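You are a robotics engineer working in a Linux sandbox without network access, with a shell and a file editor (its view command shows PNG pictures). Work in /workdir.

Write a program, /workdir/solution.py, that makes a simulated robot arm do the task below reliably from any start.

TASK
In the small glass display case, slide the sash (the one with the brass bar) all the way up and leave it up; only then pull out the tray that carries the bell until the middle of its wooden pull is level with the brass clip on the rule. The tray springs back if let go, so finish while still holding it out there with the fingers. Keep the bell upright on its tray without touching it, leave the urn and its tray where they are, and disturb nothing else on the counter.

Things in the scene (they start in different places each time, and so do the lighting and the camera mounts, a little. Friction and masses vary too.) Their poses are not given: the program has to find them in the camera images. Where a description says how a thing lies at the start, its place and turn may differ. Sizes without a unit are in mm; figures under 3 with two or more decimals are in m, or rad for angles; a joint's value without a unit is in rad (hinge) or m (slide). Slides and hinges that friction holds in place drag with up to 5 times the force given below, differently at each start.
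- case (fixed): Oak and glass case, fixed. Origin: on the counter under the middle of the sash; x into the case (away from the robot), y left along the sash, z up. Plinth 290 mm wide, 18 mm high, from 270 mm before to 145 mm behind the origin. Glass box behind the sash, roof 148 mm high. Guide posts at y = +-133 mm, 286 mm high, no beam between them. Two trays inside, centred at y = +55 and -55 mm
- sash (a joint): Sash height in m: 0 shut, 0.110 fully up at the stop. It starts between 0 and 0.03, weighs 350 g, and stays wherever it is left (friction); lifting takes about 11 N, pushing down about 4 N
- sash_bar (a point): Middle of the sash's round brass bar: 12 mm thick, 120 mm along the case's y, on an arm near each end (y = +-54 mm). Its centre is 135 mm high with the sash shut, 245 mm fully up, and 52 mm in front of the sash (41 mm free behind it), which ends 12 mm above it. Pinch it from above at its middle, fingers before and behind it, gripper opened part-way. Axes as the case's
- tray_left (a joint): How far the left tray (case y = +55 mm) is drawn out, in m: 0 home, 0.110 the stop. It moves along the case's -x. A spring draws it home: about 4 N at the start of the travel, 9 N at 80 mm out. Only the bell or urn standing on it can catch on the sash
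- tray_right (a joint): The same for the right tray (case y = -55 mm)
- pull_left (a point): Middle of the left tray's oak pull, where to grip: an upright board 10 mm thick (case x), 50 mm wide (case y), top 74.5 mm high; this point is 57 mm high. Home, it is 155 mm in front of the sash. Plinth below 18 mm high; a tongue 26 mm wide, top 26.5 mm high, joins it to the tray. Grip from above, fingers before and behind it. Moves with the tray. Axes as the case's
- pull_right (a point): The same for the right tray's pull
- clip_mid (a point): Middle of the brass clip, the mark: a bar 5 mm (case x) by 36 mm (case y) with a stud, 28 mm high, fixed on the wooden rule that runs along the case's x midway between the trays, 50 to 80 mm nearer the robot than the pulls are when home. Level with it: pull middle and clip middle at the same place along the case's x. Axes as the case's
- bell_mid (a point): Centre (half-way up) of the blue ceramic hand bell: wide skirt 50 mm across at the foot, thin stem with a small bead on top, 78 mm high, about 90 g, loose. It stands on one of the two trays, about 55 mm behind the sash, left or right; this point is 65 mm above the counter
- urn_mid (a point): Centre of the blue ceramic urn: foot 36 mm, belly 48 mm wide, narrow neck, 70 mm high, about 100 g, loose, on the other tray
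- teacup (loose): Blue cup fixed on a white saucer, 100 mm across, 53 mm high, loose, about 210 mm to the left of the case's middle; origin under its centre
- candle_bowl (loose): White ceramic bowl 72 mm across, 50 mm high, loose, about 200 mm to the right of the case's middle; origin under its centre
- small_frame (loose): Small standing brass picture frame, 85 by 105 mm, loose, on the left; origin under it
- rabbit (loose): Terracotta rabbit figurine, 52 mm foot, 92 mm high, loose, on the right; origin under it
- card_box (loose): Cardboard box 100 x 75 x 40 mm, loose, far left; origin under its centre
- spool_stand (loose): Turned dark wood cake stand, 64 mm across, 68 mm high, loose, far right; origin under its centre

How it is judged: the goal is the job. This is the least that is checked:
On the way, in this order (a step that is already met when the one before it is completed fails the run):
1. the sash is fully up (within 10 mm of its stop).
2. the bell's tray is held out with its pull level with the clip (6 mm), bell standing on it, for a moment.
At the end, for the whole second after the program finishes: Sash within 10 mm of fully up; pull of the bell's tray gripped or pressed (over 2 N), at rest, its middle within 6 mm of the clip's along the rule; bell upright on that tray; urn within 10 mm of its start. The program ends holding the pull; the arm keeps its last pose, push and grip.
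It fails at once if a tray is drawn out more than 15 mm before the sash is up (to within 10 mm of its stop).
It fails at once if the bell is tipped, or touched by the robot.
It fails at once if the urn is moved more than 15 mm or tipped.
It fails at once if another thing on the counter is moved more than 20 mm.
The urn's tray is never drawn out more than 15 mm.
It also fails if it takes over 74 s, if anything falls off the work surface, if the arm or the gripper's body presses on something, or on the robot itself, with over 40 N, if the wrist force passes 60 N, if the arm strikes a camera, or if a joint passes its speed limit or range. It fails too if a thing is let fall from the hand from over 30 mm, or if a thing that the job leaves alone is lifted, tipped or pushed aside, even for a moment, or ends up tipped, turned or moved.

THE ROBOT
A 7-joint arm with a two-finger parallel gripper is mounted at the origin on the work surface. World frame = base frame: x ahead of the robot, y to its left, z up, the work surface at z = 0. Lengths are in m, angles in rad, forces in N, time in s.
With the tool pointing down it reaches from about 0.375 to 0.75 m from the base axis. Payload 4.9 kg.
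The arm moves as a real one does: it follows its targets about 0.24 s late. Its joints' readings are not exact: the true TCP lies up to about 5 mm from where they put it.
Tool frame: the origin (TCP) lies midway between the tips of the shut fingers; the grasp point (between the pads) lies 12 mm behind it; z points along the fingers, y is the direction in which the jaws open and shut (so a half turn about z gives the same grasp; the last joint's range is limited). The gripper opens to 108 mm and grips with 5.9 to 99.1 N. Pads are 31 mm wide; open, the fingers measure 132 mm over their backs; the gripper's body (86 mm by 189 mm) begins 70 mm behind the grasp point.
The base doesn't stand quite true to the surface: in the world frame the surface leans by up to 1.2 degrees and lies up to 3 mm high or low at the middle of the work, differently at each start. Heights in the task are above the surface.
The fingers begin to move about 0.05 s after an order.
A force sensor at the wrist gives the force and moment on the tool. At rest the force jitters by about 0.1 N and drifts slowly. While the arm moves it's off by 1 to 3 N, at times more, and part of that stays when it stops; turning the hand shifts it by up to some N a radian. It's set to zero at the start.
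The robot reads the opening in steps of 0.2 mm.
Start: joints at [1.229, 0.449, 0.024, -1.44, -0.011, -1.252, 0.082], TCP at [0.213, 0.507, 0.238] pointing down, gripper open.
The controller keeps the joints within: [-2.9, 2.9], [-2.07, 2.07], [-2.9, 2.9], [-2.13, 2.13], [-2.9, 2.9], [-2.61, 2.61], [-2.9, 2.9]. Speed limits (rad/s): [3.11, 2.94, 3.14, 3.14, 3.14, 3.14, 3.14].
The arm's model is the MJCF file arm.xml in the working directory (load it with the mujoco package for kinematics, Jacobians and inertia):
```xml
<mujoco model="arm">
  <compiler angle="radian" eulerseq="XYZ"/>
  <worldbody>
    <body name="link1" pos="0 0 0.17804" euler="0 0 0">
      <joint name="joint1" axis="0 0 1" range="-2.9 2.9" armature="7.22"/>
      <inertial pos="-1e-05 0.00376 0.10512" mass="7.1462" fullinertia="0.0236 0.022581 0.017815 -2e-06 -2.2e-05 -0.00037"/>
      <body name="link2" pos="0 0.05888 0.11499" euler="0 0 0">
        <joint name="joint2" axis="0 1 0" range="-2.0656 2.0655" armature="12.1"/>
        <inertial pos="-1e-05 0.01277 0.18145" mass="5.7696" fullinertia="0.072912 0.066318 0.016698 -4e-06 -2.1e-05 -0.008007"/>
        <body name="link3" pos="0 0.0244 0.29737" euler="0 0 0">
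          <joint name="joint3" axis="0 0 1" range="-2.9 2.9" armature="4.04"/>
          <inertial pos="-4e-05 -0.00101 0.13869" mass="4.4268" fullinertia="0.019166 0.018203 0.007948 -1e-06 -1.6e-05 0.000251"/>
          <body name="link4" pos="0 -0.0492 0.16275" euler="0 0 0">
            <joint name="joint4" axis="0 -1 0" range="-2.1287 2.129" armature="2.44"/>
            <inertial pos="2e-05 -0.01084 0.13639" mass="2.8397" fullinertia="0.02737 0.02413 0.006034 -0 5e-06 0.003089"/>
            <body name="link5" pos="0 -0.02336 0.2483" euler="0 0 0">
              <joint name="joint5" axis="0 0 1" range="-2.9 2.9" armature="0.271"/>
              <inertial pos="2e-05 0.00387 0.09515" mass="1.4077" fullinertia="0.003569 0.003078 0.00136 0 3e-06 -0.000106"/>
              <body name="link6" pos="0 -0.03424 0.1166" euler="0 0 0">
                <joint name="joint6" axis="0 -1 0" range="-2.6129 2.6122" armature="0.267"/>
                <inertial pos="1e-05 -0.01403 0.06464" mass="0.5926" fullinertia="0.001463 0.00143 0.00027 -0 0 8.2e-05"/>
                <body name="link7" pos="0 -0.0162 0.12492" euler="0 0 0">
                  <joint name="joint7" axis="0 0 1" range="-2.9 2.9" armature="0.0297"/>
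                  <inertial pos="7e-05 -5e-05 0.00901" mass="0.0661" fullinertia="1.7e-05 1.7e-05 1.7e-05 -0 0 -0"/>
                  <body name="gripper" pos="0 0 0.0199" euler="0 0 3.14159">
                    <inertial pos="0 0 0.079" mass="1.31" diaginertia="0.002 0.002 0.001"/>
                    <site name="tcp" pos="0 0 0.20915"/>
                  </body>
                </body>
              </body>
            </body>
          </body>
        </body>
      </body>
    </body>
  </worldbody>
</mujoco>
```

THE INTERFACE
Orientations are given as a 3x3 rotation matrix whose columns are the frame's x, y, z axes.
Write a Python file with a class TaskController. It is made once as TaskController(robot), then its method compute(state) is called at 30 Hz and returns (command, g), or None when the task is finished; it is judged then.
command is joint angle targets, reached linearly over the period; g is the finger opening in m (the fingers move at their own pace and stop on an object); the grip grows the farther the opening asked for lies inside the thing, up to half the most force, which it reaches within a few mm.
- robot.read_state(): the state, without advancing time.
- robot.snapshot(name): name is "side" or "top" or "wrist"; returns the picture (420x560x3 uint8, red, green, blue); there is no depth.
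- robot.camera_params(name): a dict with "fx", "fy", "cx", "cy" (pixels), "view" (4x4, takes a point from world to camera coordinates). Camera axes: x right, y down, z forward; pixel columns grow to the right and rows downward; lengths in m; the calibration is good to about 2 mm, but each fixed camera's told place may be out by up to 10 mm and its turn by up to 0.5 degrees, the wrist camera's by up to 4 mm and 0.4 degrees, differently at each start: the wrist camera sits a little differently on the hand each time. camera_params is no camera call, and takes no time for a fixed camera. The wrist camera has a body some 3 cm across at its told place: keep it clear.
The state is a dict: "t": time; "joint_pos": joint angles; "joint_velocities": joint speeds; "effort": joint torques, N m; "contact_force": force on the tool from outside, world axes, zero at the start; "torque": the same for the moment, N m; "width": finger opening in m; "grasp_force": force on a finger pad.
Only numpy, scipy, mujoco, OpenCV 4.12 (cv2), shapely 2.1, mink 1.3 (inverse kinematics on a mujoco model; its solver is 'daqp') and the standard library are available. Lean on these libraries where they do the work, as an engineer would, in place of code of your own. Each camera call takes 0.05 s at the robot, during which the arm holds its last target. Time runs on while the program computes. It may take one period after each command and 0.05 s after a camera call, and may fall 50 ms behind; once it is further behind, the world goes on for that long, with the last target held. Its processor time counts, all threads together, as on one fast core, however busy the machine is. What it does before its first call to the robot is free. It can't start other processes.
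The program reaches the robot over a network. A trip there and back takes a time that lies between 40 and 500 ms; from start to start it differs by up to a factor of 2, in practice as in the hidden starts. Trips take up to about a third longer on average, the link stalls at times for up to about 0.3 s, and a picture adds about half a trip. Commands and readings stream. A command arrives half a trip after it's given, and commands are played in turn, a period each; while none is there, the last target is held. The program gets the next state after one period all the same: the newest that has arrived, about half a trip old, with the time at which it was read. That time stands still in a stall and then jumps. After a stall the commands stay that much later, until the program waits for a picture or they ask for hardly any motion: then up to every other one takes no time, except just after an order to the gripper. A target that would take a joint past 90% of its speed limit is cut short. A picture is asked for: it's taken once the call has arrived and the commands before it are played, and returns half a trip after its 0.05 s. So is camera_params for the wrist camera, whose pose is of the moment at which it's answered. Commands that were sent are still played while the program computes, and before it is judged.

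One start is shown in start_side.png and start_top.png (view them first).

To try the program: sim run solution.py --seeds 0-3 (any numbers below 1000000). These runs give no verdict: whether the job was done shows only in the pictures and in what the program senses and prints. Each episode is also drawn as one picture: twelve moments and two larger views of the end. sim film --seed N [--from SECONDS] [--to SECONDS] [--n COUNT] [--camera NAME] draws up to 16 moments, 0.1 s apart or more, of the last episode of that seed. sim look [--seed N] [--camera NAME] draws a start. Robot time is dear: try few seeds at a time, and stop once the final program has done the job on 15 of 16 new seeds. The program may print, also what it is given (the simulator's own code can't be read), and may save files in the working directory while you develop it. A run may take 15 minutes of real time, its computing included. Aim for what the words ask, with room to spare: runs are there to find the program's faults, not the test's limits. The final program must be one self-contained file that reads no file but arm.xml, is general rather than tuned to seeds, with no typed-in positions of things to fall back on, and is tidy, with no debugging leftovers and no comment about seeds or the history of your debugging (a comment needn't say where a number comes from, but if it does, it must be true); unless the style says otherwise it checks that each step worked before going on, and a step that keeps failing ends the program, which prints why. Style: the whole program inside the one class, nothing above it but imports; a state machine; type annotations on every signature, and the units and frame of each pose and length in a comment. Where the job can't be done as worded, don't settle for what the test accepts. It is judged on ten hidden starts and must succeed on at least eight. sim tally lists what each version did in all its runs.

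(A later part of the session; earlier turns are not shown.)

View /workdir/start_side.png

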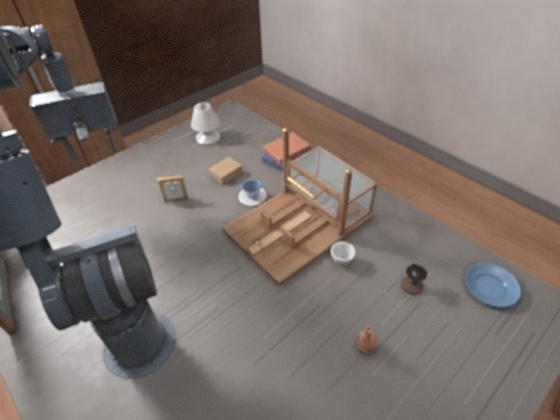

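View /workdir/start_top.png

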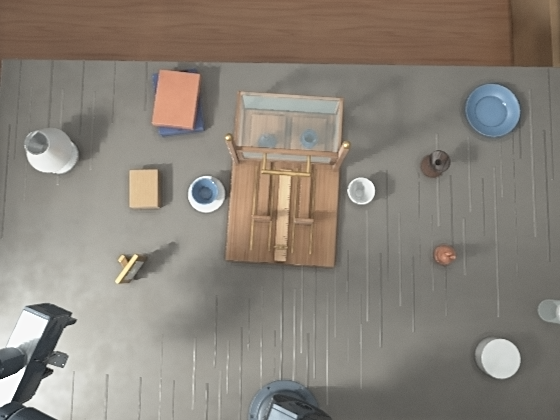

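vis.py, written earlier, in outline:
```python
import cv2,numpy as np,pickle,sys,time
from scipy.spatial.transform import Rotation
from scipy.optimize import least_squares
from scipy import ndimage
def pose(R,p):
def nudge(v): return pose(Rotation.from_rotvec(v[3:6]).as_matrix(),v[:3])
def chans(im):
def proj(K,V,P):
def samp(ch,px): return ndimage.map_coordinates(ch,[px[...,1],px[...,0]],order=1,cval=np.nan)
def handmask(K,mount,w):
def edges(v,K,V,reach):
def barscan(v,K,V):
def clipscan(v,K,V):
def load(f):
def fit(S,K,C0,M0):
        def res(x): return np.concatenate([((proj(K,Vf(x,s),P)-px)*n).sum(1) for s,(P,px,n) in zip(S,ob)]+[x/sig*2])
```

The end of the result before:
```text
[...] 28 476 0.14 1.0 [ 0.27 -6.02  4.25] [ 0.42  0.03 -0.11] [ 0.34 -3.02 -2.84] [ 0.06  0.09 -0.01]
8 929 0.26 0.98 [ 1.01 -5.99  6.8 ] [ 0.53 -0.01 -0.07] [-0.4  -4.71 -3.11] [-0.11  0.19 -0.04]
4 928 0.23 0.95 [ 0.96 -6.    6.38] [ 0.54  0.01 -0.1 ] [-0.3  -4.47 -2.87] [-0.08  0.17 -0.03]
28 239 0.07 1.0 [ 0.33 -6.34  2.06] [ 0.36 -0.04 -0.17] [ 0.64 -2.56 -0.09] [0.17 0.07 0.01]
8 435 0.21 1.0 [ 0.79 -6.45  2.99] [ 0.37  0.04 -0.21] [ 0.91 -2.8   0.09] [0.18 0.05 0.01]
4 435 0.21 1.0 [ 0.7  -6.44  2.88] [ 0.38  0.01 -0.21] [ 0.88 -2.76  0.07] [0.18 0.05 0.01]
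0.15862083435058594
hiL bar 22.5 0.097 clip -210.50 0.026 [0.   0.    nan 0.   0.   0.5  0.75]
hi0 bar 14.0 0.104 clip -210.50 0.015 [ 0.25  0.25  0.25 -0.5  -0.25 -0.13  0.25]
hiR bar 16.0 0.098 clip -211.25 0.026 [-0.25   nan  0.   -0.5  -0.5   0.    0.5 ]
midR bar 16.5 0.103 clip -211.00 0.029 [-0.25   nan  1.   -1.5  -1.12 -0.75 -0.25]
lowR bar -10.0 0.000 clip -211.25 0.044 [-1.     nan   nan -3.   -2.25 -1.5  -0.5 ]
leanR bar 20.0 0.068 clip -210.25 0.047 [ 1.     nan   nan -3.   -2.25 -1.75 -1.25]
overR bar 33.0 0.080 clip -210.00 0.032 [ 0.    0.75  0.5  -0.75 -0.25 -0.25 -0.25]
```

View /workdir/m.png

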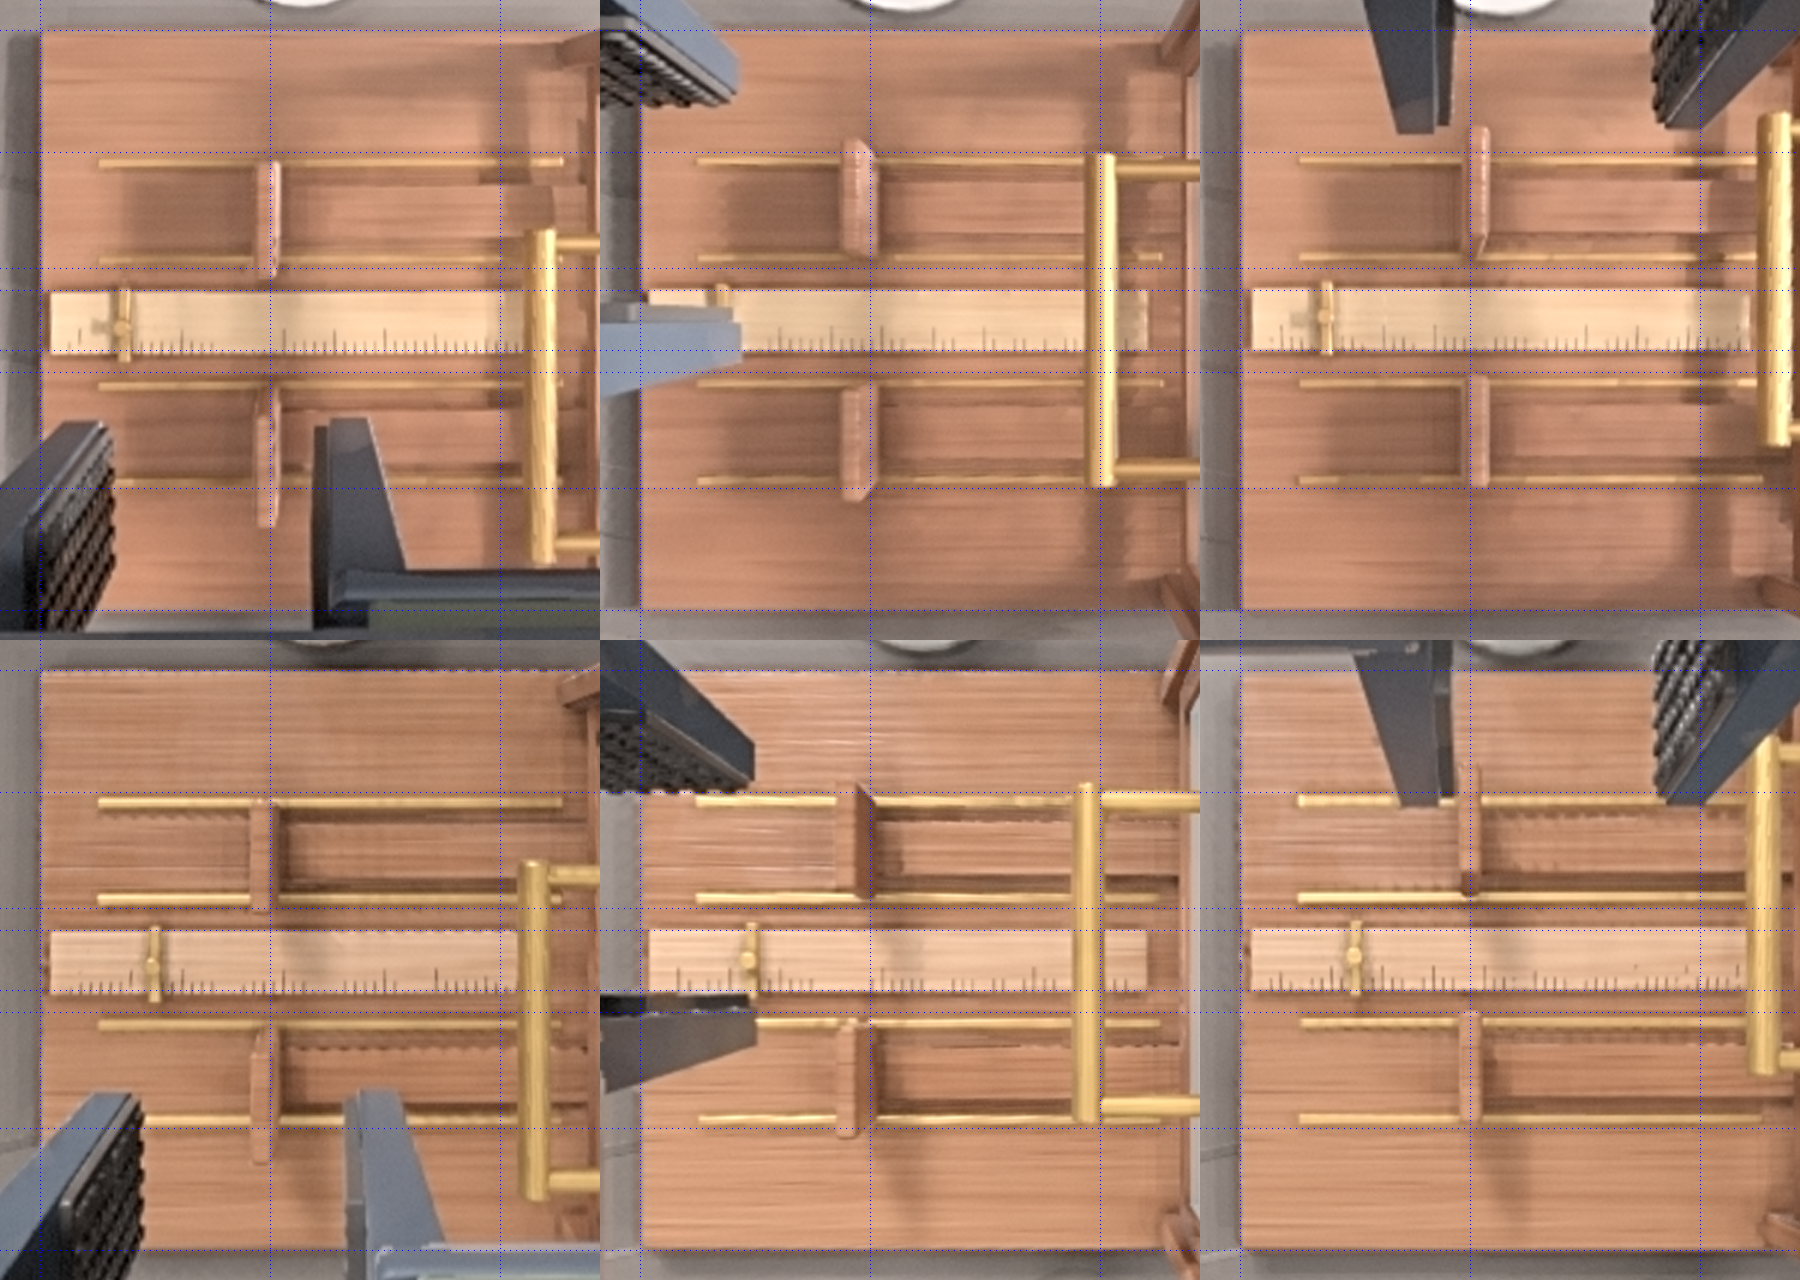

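```bash
cd /workdir; cat > t2.py <<'E'
from vis import *
ims=[]
for f in sys.argv[1:]:
    D,S,K,M0=load(f); C,M,ob=fit(S,K,D['case'],M0)
    row=[];row2=[]
    for s in (S[0],S[2],S[5],S[6]):
        V=np.linalg.inv(s['T']@M)@C
        for y in(.055,-.055):
            c=np.array([.055,y,.06]); e=np.linalg.inv(V)[:3,3]-c; e/=np.linalg.norm(e); u=np.cross([0,0,1],e); u/=np.linalg.norm(u); w=np.cross(e,u)
            G=np.vstack([np.c_[u*.0005,-w*.0005,c-u*.055+w*.055],[0,0,1]])
            i=cv2.warpPerspective(s['im'],K@V[:3]@G,(220,220),flags=cv2.INTER_CUBIC|cv2.WARP_INVERSE_MAP)
            row.append(i[...,::-1]); g=i.astype(float); b=(g[...,2]-g[...,0])/(g[...,2]+g[...,0]+1)
            row2.append(np.repeat(np.clip(128+b*800,0,255).astype(np.uint8)[...,None],3,2))
    ims+=[np.hstack(row),np.hstack(row2)]
cv2.imwrite('m.png',np.vstack(ims))
E
python t2.py d/e_*.pkl >/dev/null
```

View /workdir/m.png

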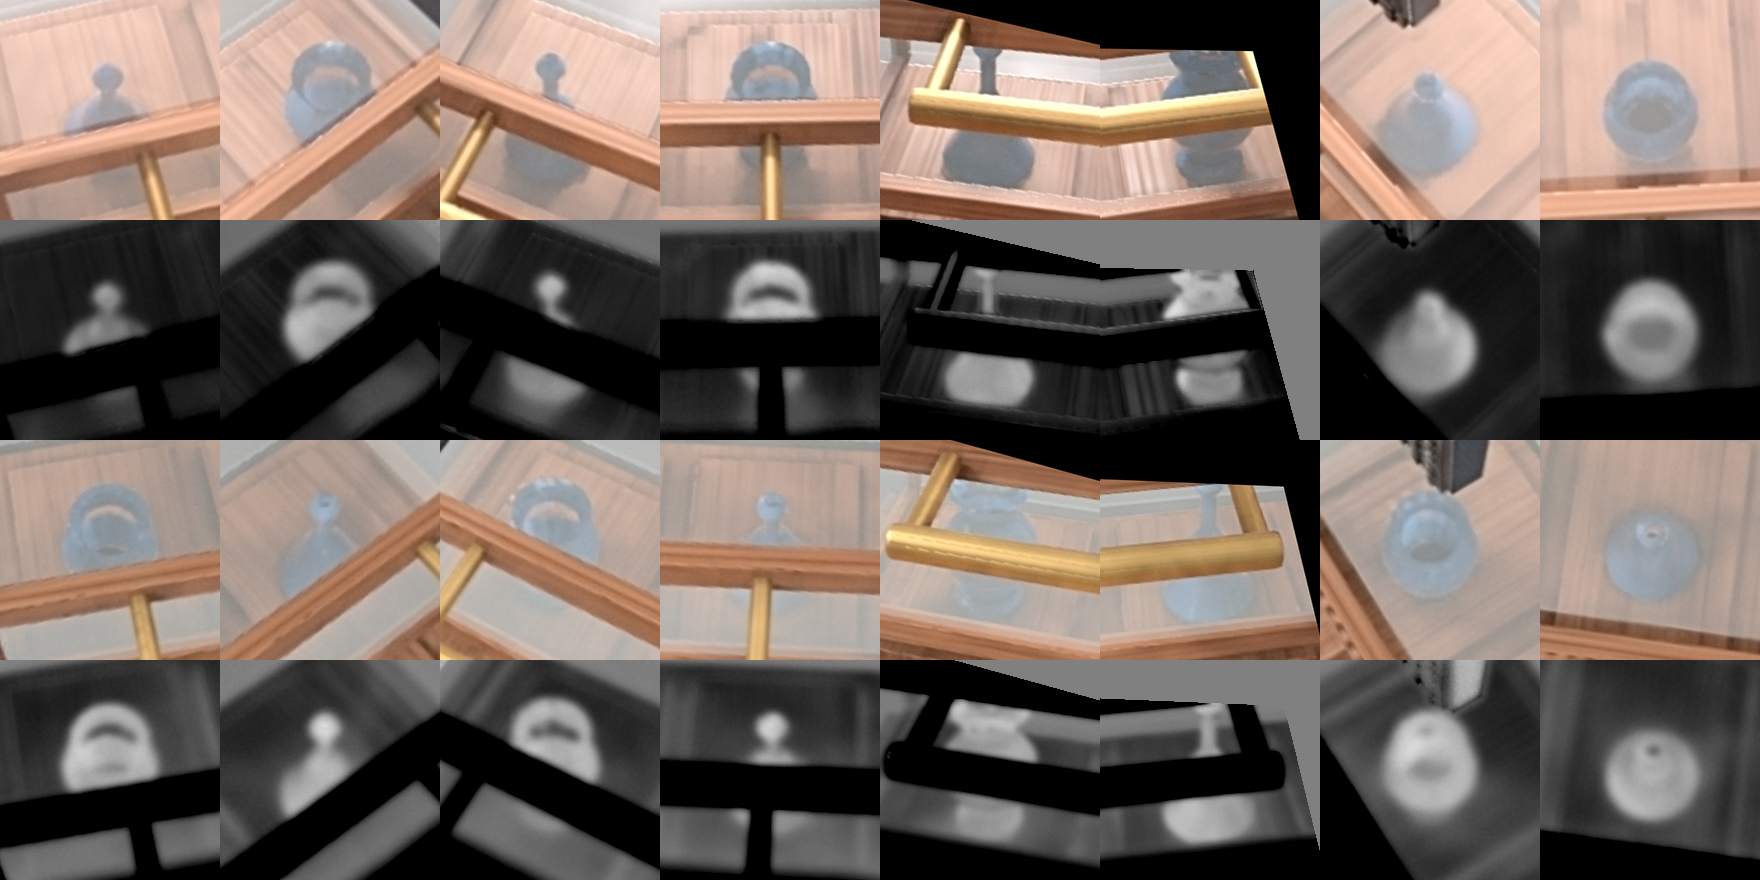

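```bash
cd /workdir; cat > solution.py <<'E'
from typing import Any, Callable, Generator, Optional

import cv2
import mink
import mujoco
import numpy as np
from scipy import ndimage
from scipy.optimize import least_squares
from scipy.spatial.transform import Rotation


class TaskController:
    """Raises the sash of the display case, then holds the bell's tray out at the clip.

    A state machine: each state is a generator that yields once per control period and
    returns the name of the next state.

    Units are m, rad, N and s unless a comment says px. A pose is a 4x4 matrix. Frames:
      world   the robot's base
      case    origin on the counter under the sash, x into the case, y left, z up
      tool    origin at the TCP, z along the fingers, y across the jaws, x to the camera
      camera  x right, y down, z forward
    """

    Steps = Generator[None, None, None]  # a motion, one yield per period
    State = Generator[None, None, str]  # a state, which returns the next state's name
    View = dict[str, np.ndarray]  # a wrist picture's colour maps and the tool pose (world)

    PERIOD = 1 / 30  # s
    MAX_TRIES = 3  # entries into any one state

    # The case: m, case frame.
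    PLINTH_FRONT, PLINTH_HALF_WIDTH, PLINTH_TOP = -0.270, 0.145, 0.018
    RAIL_YS, RAIL_Z = (-0.0793, -0.0312, 0.0312, 0.0793), 0.020  # brass strips on the plinth
    BAR_X, BAR_SHUT_Z, BAR_RADIUS, BAR_ARM_Y = -0.052, 0.135, 0.006, 0.054
    SASH_TRAVEL = 0.110
    TRAY_Y, TRAY_TOP, ORNAMENT_X = 0.055, 0.026, 0.055
    PULL_X, PULL_Z, PULL_THICKNESS = -0.155, 0.057, 0.010
    CLIP_Z = 0.027
    # Outlines as (height above the tray, radius), m.
    BELL = ((0, .025), (.012, .020), (.030, .013), (.042, .004), (.063, .004), (.070, .0075),
            (.078, .003))
    URN = ((0, .018), (.009, .013), (.024, .023), (.036, .024), (.055, .013), (.070, .020))

    # The hand: m.
    GRASP_DEPTH = 0.012  # from the TCP back to the grasp point, along tool z
    BAR_OPENING, PULL_OPENING = 0.040, 0.060
    PULL_STANDOFF = 0.016  # along case -x; keeps the gripper's body off the raised bar

    def __init__(self, robot: Any) -> None:
        self.robot = robot
        self.model = mujoco.MjModel.from_xml_path("arm.xml")
        self.arm = mink.Configuration(self.model)
        self.tool_task = mink.FrameTask("tcp", "site", position_cost=1.0, orientation_cost=0.5)
        self.elbow_task = mink.PostureTask(self.model, cost=np.array([0, 0, 0.01, 0, 0, 0, 0]))
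        self.elbow_task.set_target(np.zeros(7))
        self.limits = [mink.ConfigurationLimit(self.model)]

        self.reading: dict[str, Any] = {}  # the newest state of the robot
        self.joints = np.zeros(7)  # joint targets, rad
        self.opening = self.BAR_OPENING  # finger target, m
        self.force_zero = np.zeros(3)  # wrist force with the hand free, N, world

        self.lens = np.eye(3)  # wrist camera matrix, px
        self.told_mount = np.eye(4)  # wrist camera pose as told, tool frame, m
        self.mount = np.eye(4)  # wrist camera pose as fitted, tool frame, m
        self.rough_case = np.eye(4)  # case pose from the top camera, world, m
        self.case = np.eye(4)  # case pose as fitted, world, m
        self.views: list[TaskController.View] = []
        self.side = 1.0  # the sign of case y at the bell's tray
        self.sash = 0.0  # sash height above shut, m
        self.clip_x = 0.0  # m, case frame

        self.states: dict[str, Callable[[], TaskController.State]] = {
            "find_case": self.find_case,
            "survey": self.survey,
            "grip_bar": self.grip_bar,
            "raise_sash": self.raise_sash,
            "check_sash": self.check_sash,
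            "grip_pull": self.grip_pull,
            "draw_tray": self.draw_tray,
        }
        self.trouble = ""  # why the last step did not work
        self.machine = self.run()

    def compute(self, state: dict[str, Any]) -> Optional[tuple[np.ndarray, float]]:
        """Advances the machine a period; gives joint targets (rad) and the opening (m)."""
        if not self.reading:
            self.joints = np.array(state["joint_pos"])
        self.reading = state
        try:
            next(self.machine)
        except StopIteration:
            return None
        return self.joints.copy(), self.opening

    # ------------------------------------------------------------------ state machine

    def run(self) -> Steps:
        tries = dict.fromkeys(self.states, 0)
        name = "find_case"
        while name != "done":
            if name == "abort" or tries[name] == self.MAX_TRIES:
                print(f"Giving up: {self.trouble}.")
                return
            tries[name] += 1
            name = yield from self.states[name]()

    def failed(self, why: str, next_state: str) -> str:
        self.trouble = why
        print(f"Step failed: {why}.")
        return next_state

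    def find_case(self) -> State:
        """Finds the case roughly with the top camera, and lifts the hand above the posts."""
        case, match = self.match_plinth(self.robot.snapshot("top"), self.robot.camera_params("top"))
        if match < 0.5:
            yield from self.wait(0.3)
            return self.failed("the top camera does not show the case", "find_case")
        self.case = self.rough_case = case
        wrist = self.robot.camera_params("wrist")
        self.lens = self.camera_matrix(wrist)
        raised = self.forward(self.joints)  # tool pose, world, m
        self.mount = self.told_mount = np.linalg.inv(wrist["view"] @ raised)
        raised[2, 3] = 0.32
        yield from self.move(raised)
        return "survey"

    def survey(self) -> State:
        """Fits the case to two views half a turn apart, and tells the bell from the urn."""
        over_plinth = (-0.11 + 0.025 * len(self.views) / 2, 0.0, 0.30)  # TCP, case frame, m
        for side in (-self.side, self.side):
            yield from self.move(self.hand_pose(over_plinth, side))
            yield from self.look()
        if not self.fit_case():
            return self.failed("the wrist pictures do not fit the case", "survey")
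        self.sash, _ = self.find_sash(self.views[-2:])
        lead = self.bell_lead(self.TRAY_Y) - self.bell_lead(-self.TRAY_Y)
        if abs(lead) < 0.08:
            return self.failed("the bell cannot be told from the urn", "survey")
        self.side = float(np.sign(lead))
        print(f"The bell is on the {'left' if lead > 0 else 'right'} (lead {abs(lead):.2f}).")
        yield from self.move(self.hand_pose((-0.16, 0.0, 0.21), self.side))
        yield from self.look()
        fitted = self.fit_case()
        self.sash, contrast = self.find_sash(self.views[-3:])
        if not fitted or contrast < 0.02:
            return self.failed("the sash's bar was not found", "survey")
        print(f"The sash starts at {self.sash * 1e3:.1f} mm.")
        return "grip_bar"

    def grip_bar(self) -> State:
        """Pinches the middle of the bar from above."""
        grasp_z = self.BAR_SHUT_Z + self.sash - self.GRASP_DEPTH - 0.002  # TCP, case frame, m
        above = self.hand_pose((self.BAR_X, 0.0, grasp_z + 0.045), self.side)
        self.opening = self.BAR_OPENING
        yield from self.move(above)
        if not (yield from self.lower(self.hand_pose((self.BAR_X, 0.0, grasp_z), self.side))):
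            yield from self.move(above)
            return self.failed("the fingers met something beside the bar", "check_sash")
        yield from self.set_fingers(0.018, speed=0.06)
        yield from self.set_fingers(0.0, speed=0.015)
        yield from self.wait(1.5)
        if not self.is_holding(2 * self.BAR_RADIUS):
            yield from self.release_bar()
            return self.failed("the bar is not between the fingers", "check_sash")
        return "raise_sash"

    def raise_sash(self) -> State:
        """Lifts the sash to just under its stop, then creeps up until the stop is felt."""
        rise = self.SASH_TRAVEL - self.sash - 0.006  # along case z, m
        yield from self.move(self.shifted((0, 0, rise)), speed=0.04)
        for _ in range(150):
            self.reach(self.shifted((0, 0, 0.003 * self.PERIOD)))
            yield
            if -self.force()[2] > 40 or _ > 100:
                break
        yield from self.wait(1.0)
        yield from self.release_bar()
        return "check_sash"

    def check_sash(self) -> State:
        """Looks at the sash with the hand off it."""
        yield from self.move(self.hand_pose((-0.16, 0.0, 0.30), self.side))
        yield from self.look()
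        fitted = self.fit_case()
        sash, contrast = self.find_sash(self.views[-1:])
        if not fitted or contrast < 0.02:
            return self.failed("the sash's bar was not found", "check_sash")
        self.sash = sash
        if sash < self.SASH_TRAVEL - 0.005:
            return self.failed(f"the sash is only {sash * 1e3:.0f} mm up", "grip_bar")
        print(f"The sash is up: {sash * 1e3:.1f} mm.")
        return "grip_pull"

    def grip_pull(self) -> State:
        """Straddles the pull off centre; the far finger eases it out as the jaws shut."""
        x, y = self.PULL_X - self.PULL_STANDOFF, self.side * self.TRAY_Y  # TCP, case frame, m
        self.opening = self.PULL_OPENING
        yield from self.move(self.hand_pose((x - 0.010, y, 0.11), self.side))
        yield from self.look()
        fitted = self.fit_case()
        self.clip_x, contrast = self.find_clip(self.views[-1])
        if not fitted or contrast < 0.008:
            return self.failed("the clip was not found", "grip_pull")
        yield from self.move(self.hand_pose((x, y, 0.09), self.side))
        if not (yield from self.lower(self.hand_pose((x, y, self.PULL_Z - self.GRASP_DEPTH),
                                                     self.side))):
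            return self.failed("the fingers met something beside the pull", "grip_pull")
        yield from self.set_fingers(0.0, speed=0.03)
        yield from self.wait(1.0)
        if not self.is_holding(self.PULL_THICKNESS):
            yield from self.set_fingers(self.PULL_OPENING, speed=0.03)
            yield from self.wait(1.0)
            return self.failed("the pull is not between the fingers", "grip_pull")
        return "draw_tray"

    def draw_tray(self) -> State:
        """Draws the pull level with the clip, and checks that in a picture."""
        gap = self.clip_x - self.in_case(self.forward(self.joints))[0]  # along case x, m
        yield from self.move(self.shifted((gap, 0, 0)), speed=0.025)
        yield from self.look()
        if not self.is_holding(self.PULL_THICKNESS):
            return self.failed("the pull slipped out of the fingers", "abort")
        clip_x, contrast = self.find_clip(self.views[-1])
        if contrast < 0.008:
            return self.failed("the clip was not found", "draw_tray")
        self.clip_x = clip_x
        gap = clip_x - self.in_case(self.views[-1]["tool"])[0]
        if abs(gap) > 0.001:
            self.trouble = f"the pull is {gap * 1e3:.1f} mm from the clip"
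            return "draw_tray"
        print(f"Holding the pull {gap * 1e3:.1f} mm from the clip, {-clip_x * 1e3:.1f}.")
        return "done"

    # ------------------------------------------------------------------ motion

    def forward(self, joints: np.ndarray) -> np.ndarray:
        """The tool pose (world, m) at these joint angles (rad)."""
        self.arm.update(joints)
        return self.arm.get_transform_frame_to_world("tcp", "site").as_matrix()

    def reach(self, tool: np.ndarray) -> None:
        """Sets the joint targets for a tool pose (world, m) close to the present one."""
        self.arm.update(self.joints)
        self.tool_task.set_target(mink.SE3.from_matrix(tool))
        for _ in range(2):
            step = mink.solve_ik(self.arm, [self.tool_task, self.elbow_task], 1.0, "daqp",
                                 damping=1e-6, limits=self.limits)
            self.arm.integrate_inplace(step, 1.0)
        self.joints = self.arm.q

    def hand_pose(self, tcp: tuple[float, float, float], side: float) -> np.ndarray:
        """The tool pose (world, m) for a TCP (case frame, m): pointing down, the jaws along
        case x, and the camera toward the rule when the hand is over that side's tray."""
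        axes = np.array([[0, -side, 0], [-side, 0, 0], [0, 0, -1]])
        return self.case @ self.pose(axes, np.array(tcp))

    def shifted(self, shift: tuple[float, float, float]) -> np.ndarray:
        """The commanded tool pose (world, m) moved by a shift along the case's axes (m)."""
        tool = self.forward(self.joints)
        tool[:3, 3] += self.case[:3, :3] @ shift
        return tool

    def in_case(self, tool: np.ndarray) -> np.ndarray:
        """The TCP (case frame, m) of a tool pose (world, m)."""
        return np.linalg.solve(self.case, tool[:, 3])[:3]

    def force(self) -> np.ndarray:
        """The force on the tool along the case's axes, N."""
        return self.case[:3, :3].T @ (self.reading["contact_force"] - self.force_zero)

    def is_holding(self, thickness: float) -> bool:
        """Whether the fingers squeeze a thing of this thickness (m)."""
        return abs(self.reading["width"] - thickness) < 0.004 and self.reading["grasp_force"] > 10

    def move(self, goal: np.ndarray, speed: float = 0.22) -> Steps:
        """A smooth straight move to a tool pose (world, m) at a mean speed in m/s."""
        start = self.forward(self.joints)
        travel = goal[:3, 3] - start[:3, 3]  # world, m
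        # The hand turns about the vertical by way of the heading away from the base, which
        # keeps the last joint inside its range; what is left over is a small tilt.
        turn = self.heading(goal) - self.heading(start)
        spin = Rotation.from_euler("z", turn).as_matrix()
        tilt = Rotation.from_matrix(goal[:3, :3] @ (spin @ start[:3, :3]).T).as_rotvec()
        duration = max(np.linalg.norm(travel) / speed, abs(turn) / 1.3, 0.7)  # s
        for u in np.linspace(0, 1, int(duration / self.PERIOD) + 1)[1:]:
            s = u ** 3 * (10 - 15 * u + 6 * u * u)
            rotation = Rotation.from_rotvec(s * tilt) * Rotation.from_euler("z", s * turn)
            self.reach(self.pose(rotation.as_matrix() @ start[:3, :3], start[:3, 3] + s * travel))
            yield

    def lower(self, goal: np.ndarray) -> Generator[None, None, bool]:
        """A slow move to a tool pose (world, m); False if the hand runs into something."""
        yield from self.settle()
        self.force_zero = np.array(self.reading["contact_force"])
        for _ in self.move(goal, speed=0.04):
            yield
            if np.linalg.norm(self.force()) > 10:
                return False
        yield from self.settle()
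        if np.linalg.norm(self.force()) > 10:
            return False
        self.force_zero = np.array(self.reading["contact_force"])
        return True

    def set_fingers(self, opening: float, speed: float) -> Steps:
        """Ramps the finger target to an opening (m) at a speed in m/s."""
        count = int(abs(opening - self.opening) / speed / self.PERIOD) + 2
        for self.opening in np.linspace(self.opening, opening, count).tolist():
            yield

    def release_bar(self) -> Steps:
        """Opens the fingers and lifts them clear of the bar."""
        yield from self.set_fingers(self.BAR_OPENING, speed=0.06)
        yield from self.wait(0.3)
        yield from self.move(self.shifted((0, 0, 0.05)), speed=0.1)

    def wait(self, duration: float) -> Steps:
        """Holds still for a duration in s."""
        for _ in range(round(duration / self.PERIOD)):
            yield

    def settle(self) -> Steps:
        """Holds still until the readings show the arm at rest at its target, 2 s at most."""
        for _ in self.wait(2.0):
            yield
            if (np.abs(self.reading["joint_pos"] - self.joints).max() < 0.002
                    and np.abs(self.reading["joint_velocities"]).max() < 0.008):
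                return

    def look(self) -> Steps:
        """Takes a wrist picture at rest and adds it to the views."""
        yield from self.wait(0.5)
        picture = self.robot.snapshot("wrist")
        yield
        view = self.colour_maps(picture)
        hand = self.hand_mask(picture.shape[:2], self.reading["width"])
        for values in view.values():
            values[hand] = np.nan
        view["tool"] = self.forward(self.reading["joint_pos"])
        self.views.append(view)

    # ------------------------------------------------------------------ geometry

    @staticmethod
    def pose(axes: np.ndarray, origin: np.ndarray) -> np.ndarray:
        """A pose from its axes and its origin (m), both in the parent frame."""
        return np.vstack([np.column_stack([axes, origin]), [0, 0, 0, 1.0]])

    def nudged(self, pose: np.ndarray, nudge: np.ndarray) -> np.ndarray:
        """A pose moved in its own frame by a shift (m) and a rotation vector (rad)."""
        return pose @ self.pose(Rotation.from_rotvec(nudge[3:]).as_matrix(), nudge[:3])

    @staticmethod
    def heading(tool: np.ndarray) -> float:
        """The bearing (world, rad) of the x axis of a tool pose (world, m)."""
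        return float(np.arctan2(tool[1, 0], tool[0, 0]))

    @staticmethod
    def camera_matrix(params: dict[str, Any]) -> np.ndarray:
        """The 3x3 camera matrix, px."""
        return np.array([[params["fx"], 0, params["cx"]], [0, params["fy"], params["cy"]],
                         [0, 0, 1]])

    def case_to_camera(self, view: View) -> np.ndarray:
        """The case pose in a view's camera frame, m."""
        return np.linalg.solve(view["tool"] @ self.mount, self.case)

    def project(self, to_camera: np.ndarray, points: np.ndarray) -> np.ndarray:
        """Wrist pixels (column, row) of points (m) in the frame that to_camera starts from."""
        rays = (points @ to_camera[:3, :3].T + to_camera[:3, 3]) @ self.lens.T
        return rays[..., :2] / rays[..., 2:]

    @staticmethod
    def fill_hull(mask: np.ndarray, pixels: np.ndarray) -> None:
        """Sets a mask to 1 inside the convex hull of some pixels (column, row)."""
        cv2.fillConvexPoly(mask, cv2.convexHull(np.round(pixels * 16).astype(np.int32)), 1, shift=4)

    @staticmethod
    def sample(values: np.ndarray, pixels: np.ndarray) -> np.ndarray:
        """A colour map at some pixels (column, row); NaN where it shows nothing."""
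        return ndimage.map_coordinates(values, [pixels[..., 1], pixels[..., 0]], order=1,
                                       cval=np.nan)

    # ------------------------------------------------------------------ vision

    @staticmethod
    def colour_maps(picture: np.ndarray) -> View:
        """Maps in which oak stands out from the counter, brass from oak, the clip from the
        rule, and blue ceramic from oak."""
        red, green, blue = cv2.split(cv2.GaussianBlur(picture.astype(np.float32), (0, 0), 0.8))
        return {"oak": (red - blue) / 255,
                "brass": (2 * green - red - blue) / 255,
                "clip": (green - blue) / (red + green + blue + 1),
                "blue": (blue - red) / (blue + red + 1)}

    def hand_mask(self, shape: tuple[int, int], width: float) -> np.ndarray:
        """Where the hand may fill a wrist picture, at a finger opening in m."""
        mask = np.zeros(shape, np.uint8)
        mask[295:] = 1  # rows of the gripper's body, px
        for sign in (-1, 1):
            finger = np.array([(x, sign * (width / 2 + y), z)  # tool frame, m
                               for x in (-0.016, 0.016)
                               for y, z in ((-.004, .004), (.014, .004), (-.004, -.08), (.022, -.08))])
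            self.fill_hull(mask, self.project(np.linalg.inv(self.told_mount), finger))
        return mask > 0

    def match_plinth(self, picture: np.ndarray, params: dict[str, Any]) -> tuple[np.ndarray, float]:
        """The case pose (world, m) at which the plinth's apron best fits a top picture, as an
        oak rectangle with bare counter on three sides, and the match (1 is perfect)."""
        oak = np.clip((-self.colour_maps(picture)["blue"] - 0.08) / 0.08, 0, 1)
        cell = 0.003  # m
        corner = np.array([-0.30, -0.175, self.PLINTH_TOP])  # of the template, case frame, m
        x, y = np.meshgrid(np.arange(corner[0], 0, cell), np.arange(corner[1], -corner[1], cell))
        apron = (x > self.PLINTH_FRONT) & (np.abs(y) < self.PLINTH_HALF_WIDTH)
        template = np.where(apron, 1 / apron.sum(), -1 / (~apron).sum()).astype(np.float32)
        # From a cell of the searched area to a point (m) in the world turned by the yaw.
        grid = np.array([[cell, 0, -0.1], [0, cell, -0.75], [0, 0, self.PLINTH_TOP], [0, 0, 1]])
        to_pixels = self.camera_matrix(params) @ params["view"][:3]
        best, best_match = np.eye(4), -np.inf
        for yaw in np.radians(np.arange(-36, 37, 1.5)):
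            turned = self.pose(Rotation.from_euler("z", yaw).as_matrix(), np.zeros(3))
            plan = cv2.warpPerspective(oak, to_pixels @ turned @ grid, (330, 500),
                                       flags=cv2.INTER_LINEAR | cv2.WARP_INVERSE_MAP)
            _, match, _, at = cv2.minMaxLoc(cv2.matchTemplate(plan, template, cv2.TM_CCORR))
            if match > best_match:
                best = turned @ self.pose(np.eye(3), (grid @ (*at, 1))[:3] - corner)
                best_match = match
        return best, best_match

    def trace_lines(self, view: View, reach: float) -> tuple[np.ndarray, ...]:
        """Searches reach px to either side of the plinth's edges and rails. Gives points on
        them (case frame, m), the pixels where they were seen, and the lines' normals."""
        front, half, top = self.PLINTH_FRONT, self.PLINTH_HALF_WIDTH, self.PLINTH_TOP
        # Start, end (case frame, m), outward direction, and whether it is a rail.
        lines = [((front, -0.135, top), (front, 0.135, top), (-1, 0, 0), False)]
        lines += [((-0.26, y, top), (-0.04, y, top), (0, y, 0), False) for y in (-half, half)]
        if reach < 10:  # a wider search would confuse the rails with each other
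            lines += [((-0.235, y, self.RAIL_Z), (-0.07, y, self.RAIL_Z), (0, 1, 0), True)
                      for y in self.RAIL_YS]
        to_camera = self.case_to_camera(view)
        offsets = np.arange(-reach - 4, reach + 4.1, 0.25)  # px
        found = []
        for start, end, outward, is_rail in lines:
            points = np.linspace(start, end, 16 if is_rail else 40)
            pixels = self.project(to_camera, points)
            along = pixels[-1] - pixels[0]
            normal = np.array([-along[1], along[0]]) / np.linalg.norm(along)
            outside = self.project(to_camera, points[0] + 0.01 * np.array(outward))
            normal *= np.sign(normal @ (outside - pixels[0]))
            profiles = self.sample(view["brass" if is_rail else "oak"],
                                   pixels[:, None] + offsets[:, None] * normal)
            sigma, order = (8, 2) if is_rail else (4, 1)  # a ridge or a step
            response = -sigma ** order * ndimage.gaussian_filter1d(profiles, sigma, order=order,
                                                                   mode="nearest")
            response = np.nan_to_num(response) * (np.abs(offsets) <= reach)
            seen = ((response.max(axis=1) > 0.015)
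                    & np.isfinite(profiles[:, np.abs(offsets) < 7]).all(axis=1))
            hits = pixels + offsets[response.argmax(axis=1), None] * normal
            found.append((points[seen], hits[seen], np.tile(normal, (seen.sum(), 1))))
        return tuple(np.vstack(part) for part in zip(*found))

    def fit_case(self) -> bool:
        """Fits the case pose and the camera's mount to all views; False if the newest view
        does not agree with the fit."""
        # Expected errors: the case's shift (m) and turn (rad), then the same for the mount.
        spread = np.repeat([0.015, 0.02, 0.0025, 0.004], 3)
        nudge = np.zeros(12)

        def misses(values: np.ndarray) -> list[np.ndarray]:
            """For each view, how far (px) its traced points lie from the projected lines."""
            self.case = self.nudged(self.rough_case, values[:6])
            self.mount = self.nudged(self.told_mount, values[6:])
            return [((self.project(self.case_to_camera(view), points) - hits) * normals).sum(axis=1)
                    for view, (points, hits, normals) in zip(self.views, traces)]

        def residuals(values: np.ndarray, tolerance: float) -> np.ndarray:
            miss = np.concatenate(misses(values))
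            return np.concatenate([miss / np.sqrt(1 + (miss / tolerance) ** 2), 2 * values / spread])

        for reach in (30, 8, 5) if len(self.views) <= 2 else (8, 5):
            traces = [self.trace_lines(view, reach) for view in self.views]
            nudge = least_squares(residuals, nudge, x_scale=spread, args=(reach / 3,),
                                  ftol=1e-4).x
            newest = misses(nudge)[-1]
        return np.sum(np.abs(newest) < 1.5) > max(30, 0.6 * len(newest))

    def ridge(self, view: View, name: str, points: np.ndarray, along: tuple[int, int, int],
              radius: float) -> np.ndarray:
        """How far a rod stands out in a colour map. Each row of points (case frame, m) is a
        candidate for its axis, which runs along a case direction; radius in m."""
        to_camera = self.case_to_camera(view)
        across = np.cross(points - np.linalg.inv(to_camera)[:3, 3], along)
        across *= radius / np.linalg.norm(across, axis=-1, keepdims=True)
        inside, outside = (
            np.mean([self.sample(view[name], self.project(to_camera, points + k * across))
                     for k in steps], axis=0)
            for steps in ((-0.8, -0.4, 0, 0.4, 0.8), (-1.7, -1.3, 1.3, 1.7)))
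        return np.nan_to_num(inside - outside).mean(axis=1)

    def find_sash(self, views: list[View]) -> tuple[float, float]:
        """The sash height (m) at which its bar and arms best fit some views, and the contrast."""
        heights = np.arange(-0.005, self.SASH_TRAVEL + 0.012, 0.0005)
        lift = np.outer(self.BAR_SHUT_Z + heights, (0, 0, 1))[:, None]  # case frame, m
        bar = lift + np.linspace((self.BAR_X, -0.04, 0), (self.BAR_X, 0.04, 0), 15)
        arms = lift + [(x, y, 0) for x in np.linspace(-0.04, -0.02, 5)
                       for y in (-self.BAR_ARM_Y, self.BAR_ARM_Y)]
        contrast = np.mean([self.ridge(view, "brass", bar, (0, 1, 0), self.BAR_RADIUS)
                            + self.ridge(view, "brass", arms, (1, 0, 0), 0.0045)
                            for view in views], axis=0) / 2
        return float(heights[contrast.argmax()]), float(contrast.max())

    def find_clip(self, view: View) -> tuple[float, float]:
        """The clip's x (case frame, m) in a view, and its contrast with the rule."""
        xs = self.PULL_X - np.arange(0.040, 0.090, 0.0002)
        wings = [(0, sign * y, self.CLIP_Z) for sign in (-1, 1) for y in np.linspace(.005, .013, 8)]
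        contrast = self.ridge(view, "clip", np.outer(xs, (1, 0, 0))[:, None] + wings, (0, 1, 0),
                              0.003)
        return float(xs[contrast.argmax()]), float(contrast.max())

    def sash_mask(self, view: View) -> np.ndarray:
        """Where the top rails of the sash and the box hide the trays in a view."""
        mask = np.zeros(view["blue"].shape, np.uint8)
        bar_z = self.BAR_SHUT_Z + self.sash
        rails = np.array([(x, y, z) for y in (-0.14, 0.14)  # case frame, m
                          for x, z in ((-0.008, bar_z - 0.014), (-0.008, bar_z + 0.014),
                                       (0.009, bar_z + 0.014), (0.018, 0.149), (0.0, 0.135))])
        self.fill_hull(mask, self.project(self.case_to_camera(view), rails))
        return mask > 0

    def bell_lead(self, tray_y: float) -> float:
        """How much better the bell's outline than the urn's fits the blue thing on the tray
        at this case y (m), as a share of the blue area in the last two views."""
        foot = np.array([self.ORNAMENT_X, tray_y, self.TRAY_TOP])  # case frame, m
        steps = np.arange(-0.016, 0.0161, 0.001)
        slips = np.array([(x, y, 0) for x in steps for y in steps])  # from foot, case axes, m
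        angles = np.linspace(0, 2 * np.pi, 24, endpoint=False)
        circle = np.column_stack([np.cos(angles), np.sin(angles), np.zeros(24)])
        half, pad = 40, 24  # of the outline's window and of the search around it, px
        scores, area = np.zeros((2, len(slips))), 1.0
        for view in self.views[-2:]:
            to_camera = self.case_to_camera(view)
            middle = foot + (0, 0, 0.035)
            centre = self.project(to_camera, middle)
            span = np.arange(-half - pad, half + pad + 1)
            window = centre + np.stack(np.meshgrid(span, span), axis=-1)
            blue = self.sample(np.where(self.sash_mask(view), np.nan, view["blue"]), window)
            core = blue[pad + 8:-pad - 8, pad + 8:-pad - 8]
            if np.isfinite(core).sum() < 500:
                continue
            tray, ceramic = np.nanpercentile(core, (30, 97))
            votes = np.nan_to_num(np.clip(4 * (blue - tray) / (ceramic - tray) - 2.2, -1, 1))
            area += np.sum(votes[pad + 8:-pad - 8, pad + 8:-pad - 8] > 0)
            shifts = self.project(to_camera, middle + slips) - centre + pad
            for score, outline in zip(scores, (self.BELL, self.URN)):
                rings = [self.project(to_camera, foot + (0, 0, z) + r * circle) - centre + half
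                         for z, r in outline]
                shape = np.zeros((2 * half + 1, 2 * half + 1), np.float32)
                for low, high in zip(rings, rings[1:]):
                    self.fill_hull(shape, np.vstack([low, high]))
                overlap = cv2.matchTemplate(votes.astype(np.float32), shape, cv2.TM_CCORR)
                score += np.nan_to_num(self.sample(overlap, shifts))
        return float(scores[0].max() - scores[1].max()) / area
E
cat > wrap.txt <<'E'


import pickle
_Base=TaskController
class _Rec:
    def __init__(s,r): s.r=r; s.pics=[]; s.par={}
    def snapshot(s,n):
        p=s.r.snapshot(n); s.pics.append((n,p)); return p
    def camera_params(s,n):
        p=s.r.camera_params(n); s.par[n]=p; return p
class TaskController(_Base):
    def __init__(s,r):
        _Base.__init__(s,_Rec(r)); s.log=[]; s.shots=[]
        for k,f in list(s.states.items()): s.states[k]=s._w(k,f)
    def _w(s,k,f):
        def g():
            print('>',k,round(s.reading['t'],1)); return f()
        return g
    def look(s):
        yield from _Base.look(s)
        s.shots.append(dict(name=str(len(s.shots)),im=s.robot.pics[-1][1],T=s.views[-1]['tool'],w=s.reading['width'],t=s.reading['t'],q=s.joints.copy()))
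    def compute(s,st):
        r=_Base.compute(s,st)
        s.log.append(np.r_[st['t'],s.forward(st['joint_pos'])[:3,3],s.forward(s.joints)[:3,3],st['contact_force'],st['width'],st['grasp_force'],s.opening,st['torque'],st['joint_pos'],st['joint_velocities']])
        if r is None:
            f='d/r_%d.pkl'%abs(s.robot.par['top']['view'][0,3]*1e6); print(f)
            pickle.dump(dict(shots=s.shots,log=np.array(s.log),par=s.robot.par,top=s.robot.pics[0][1],**{k:getattr(s,k) for k in 'case rough_case mount told_mount lens side clip_x'.split()}),open(f,'wb'))
        return r
E
cat > off0.py <<'E'
import sys,pickle,numpy as np,time
from solution import TaskController as T
for f in sys.argv[1:]:
    D=pickle.load(open(f,'rb')); c=T(None); t=time.time(); c.rough_case,m=c.match_plinth(*D['top']); c.case=c.rough_case; print(m,c.case[:3,3],time.time()-t)
    S=D['shots'];p=S[0]['p'];c.lens=c.camera_matrix(p);c.mount=c.told_mount=np.linalg.inv(p['view']@S[0]['T'])
    for k in (0,2,3,4):
        s=S[k]; v=c.colour_maps(s['im']); h=c.hand_mask((420,560),s['w'])
        for a in v.values(): a[h]=np.nan
        v['tool']=s['T']; c.views.append(v)
        if k==0: continue
        t=time.time(); ok=c.fit_case(); print(ok,time.time()-t,c.find_sash(c.views),[c.find_sash([v]) for v in c.views],c.find_clip(v),c.mount[:3,3])
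        if k==2: c.sash=c.find_sash(c.views)[0]; print(c.bell_lead(.055),c.bell_lead(-.055))
E
python off0.py d/e_*.pkl
```

```text
0.9395522475242615 [0.6699645 0.0176798 0.       ] 0.09373688697814941
True 0.027691364288330078 (0.01699999999999998, 0.09244731813669205) [(0.014499999999999982, 0.07865896821022034), (0.017999999999999978, 0.10815906524658203)] (-0.2283999999999998, 0.015916798263788223) [ 0.073626    0.02217366 -0.18797428]
1.0485946325098712 -0.07626654827137025
True 0.03193044662475586 (0.014499999999999982, 0.10042577981948853) [(0.013999999999999981, 0.07713004946708679), (0.01649999999999998, 0.11035200208425522), (0.014499999999999982, 0.11574222892522812)] (-0.2269999999999998, 0.01698695681989193) [ 0.07462004  0.02339841 -0.18798341]
True 0.03495287895202637 (0.013499999999999984, 0.07507152855396271) [(0.013499999999999984, 0.07504110038280487), (0.015499999999999983, 0.11104404181241989), (0.013499999999999984, 0.11603207886219025), (-0.005, 0.0)] (-0.22619999999999982, 0.02204754576086998) [ 0.0746934   0.02448551 -0.18797018]
0.8955161571502686 [0.6864132  0.04527606 0.        ] 0.08637142181396484
True 0.024309873580932617 (0.01699999999999998, 0.08505957573652267) [(0.017999999999999978, 0.09477567672729492), (0.015999999999999983, 0.07590845972299576)] (-0.2105999999999999, 0.020006736740469933) [ 0.0737728   0.02062379 -0.18777997]
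-0.19259215999750454 1.3085514025322522
True 0.02509617805480957 (0.01699999999999998, 0.07772272825241089) [(0.01649999999999998, 0.09293872117996216), (0.01649999999999998, 0.07599235326051712), (0.015499999999999983, 0.06462162733078003)] (-0.21039999999999992, 0.022550035268068314) [ 0.07535363  0.02049247 -0.18778337]
True 0.029039382934570312 (0.015499999999999983, 0.05787338316440582) [(0.014999999999999982, 0.09179829806089401), (0.01649999999999998, 0.07597331702709198), (0.01749999999999998, 0.06430575996637344), (-0.005, 0.0)] (-0.2107999999999999, 0.03766602650284767) [ 0.07606955  0.01971072 -0.18776725]
```

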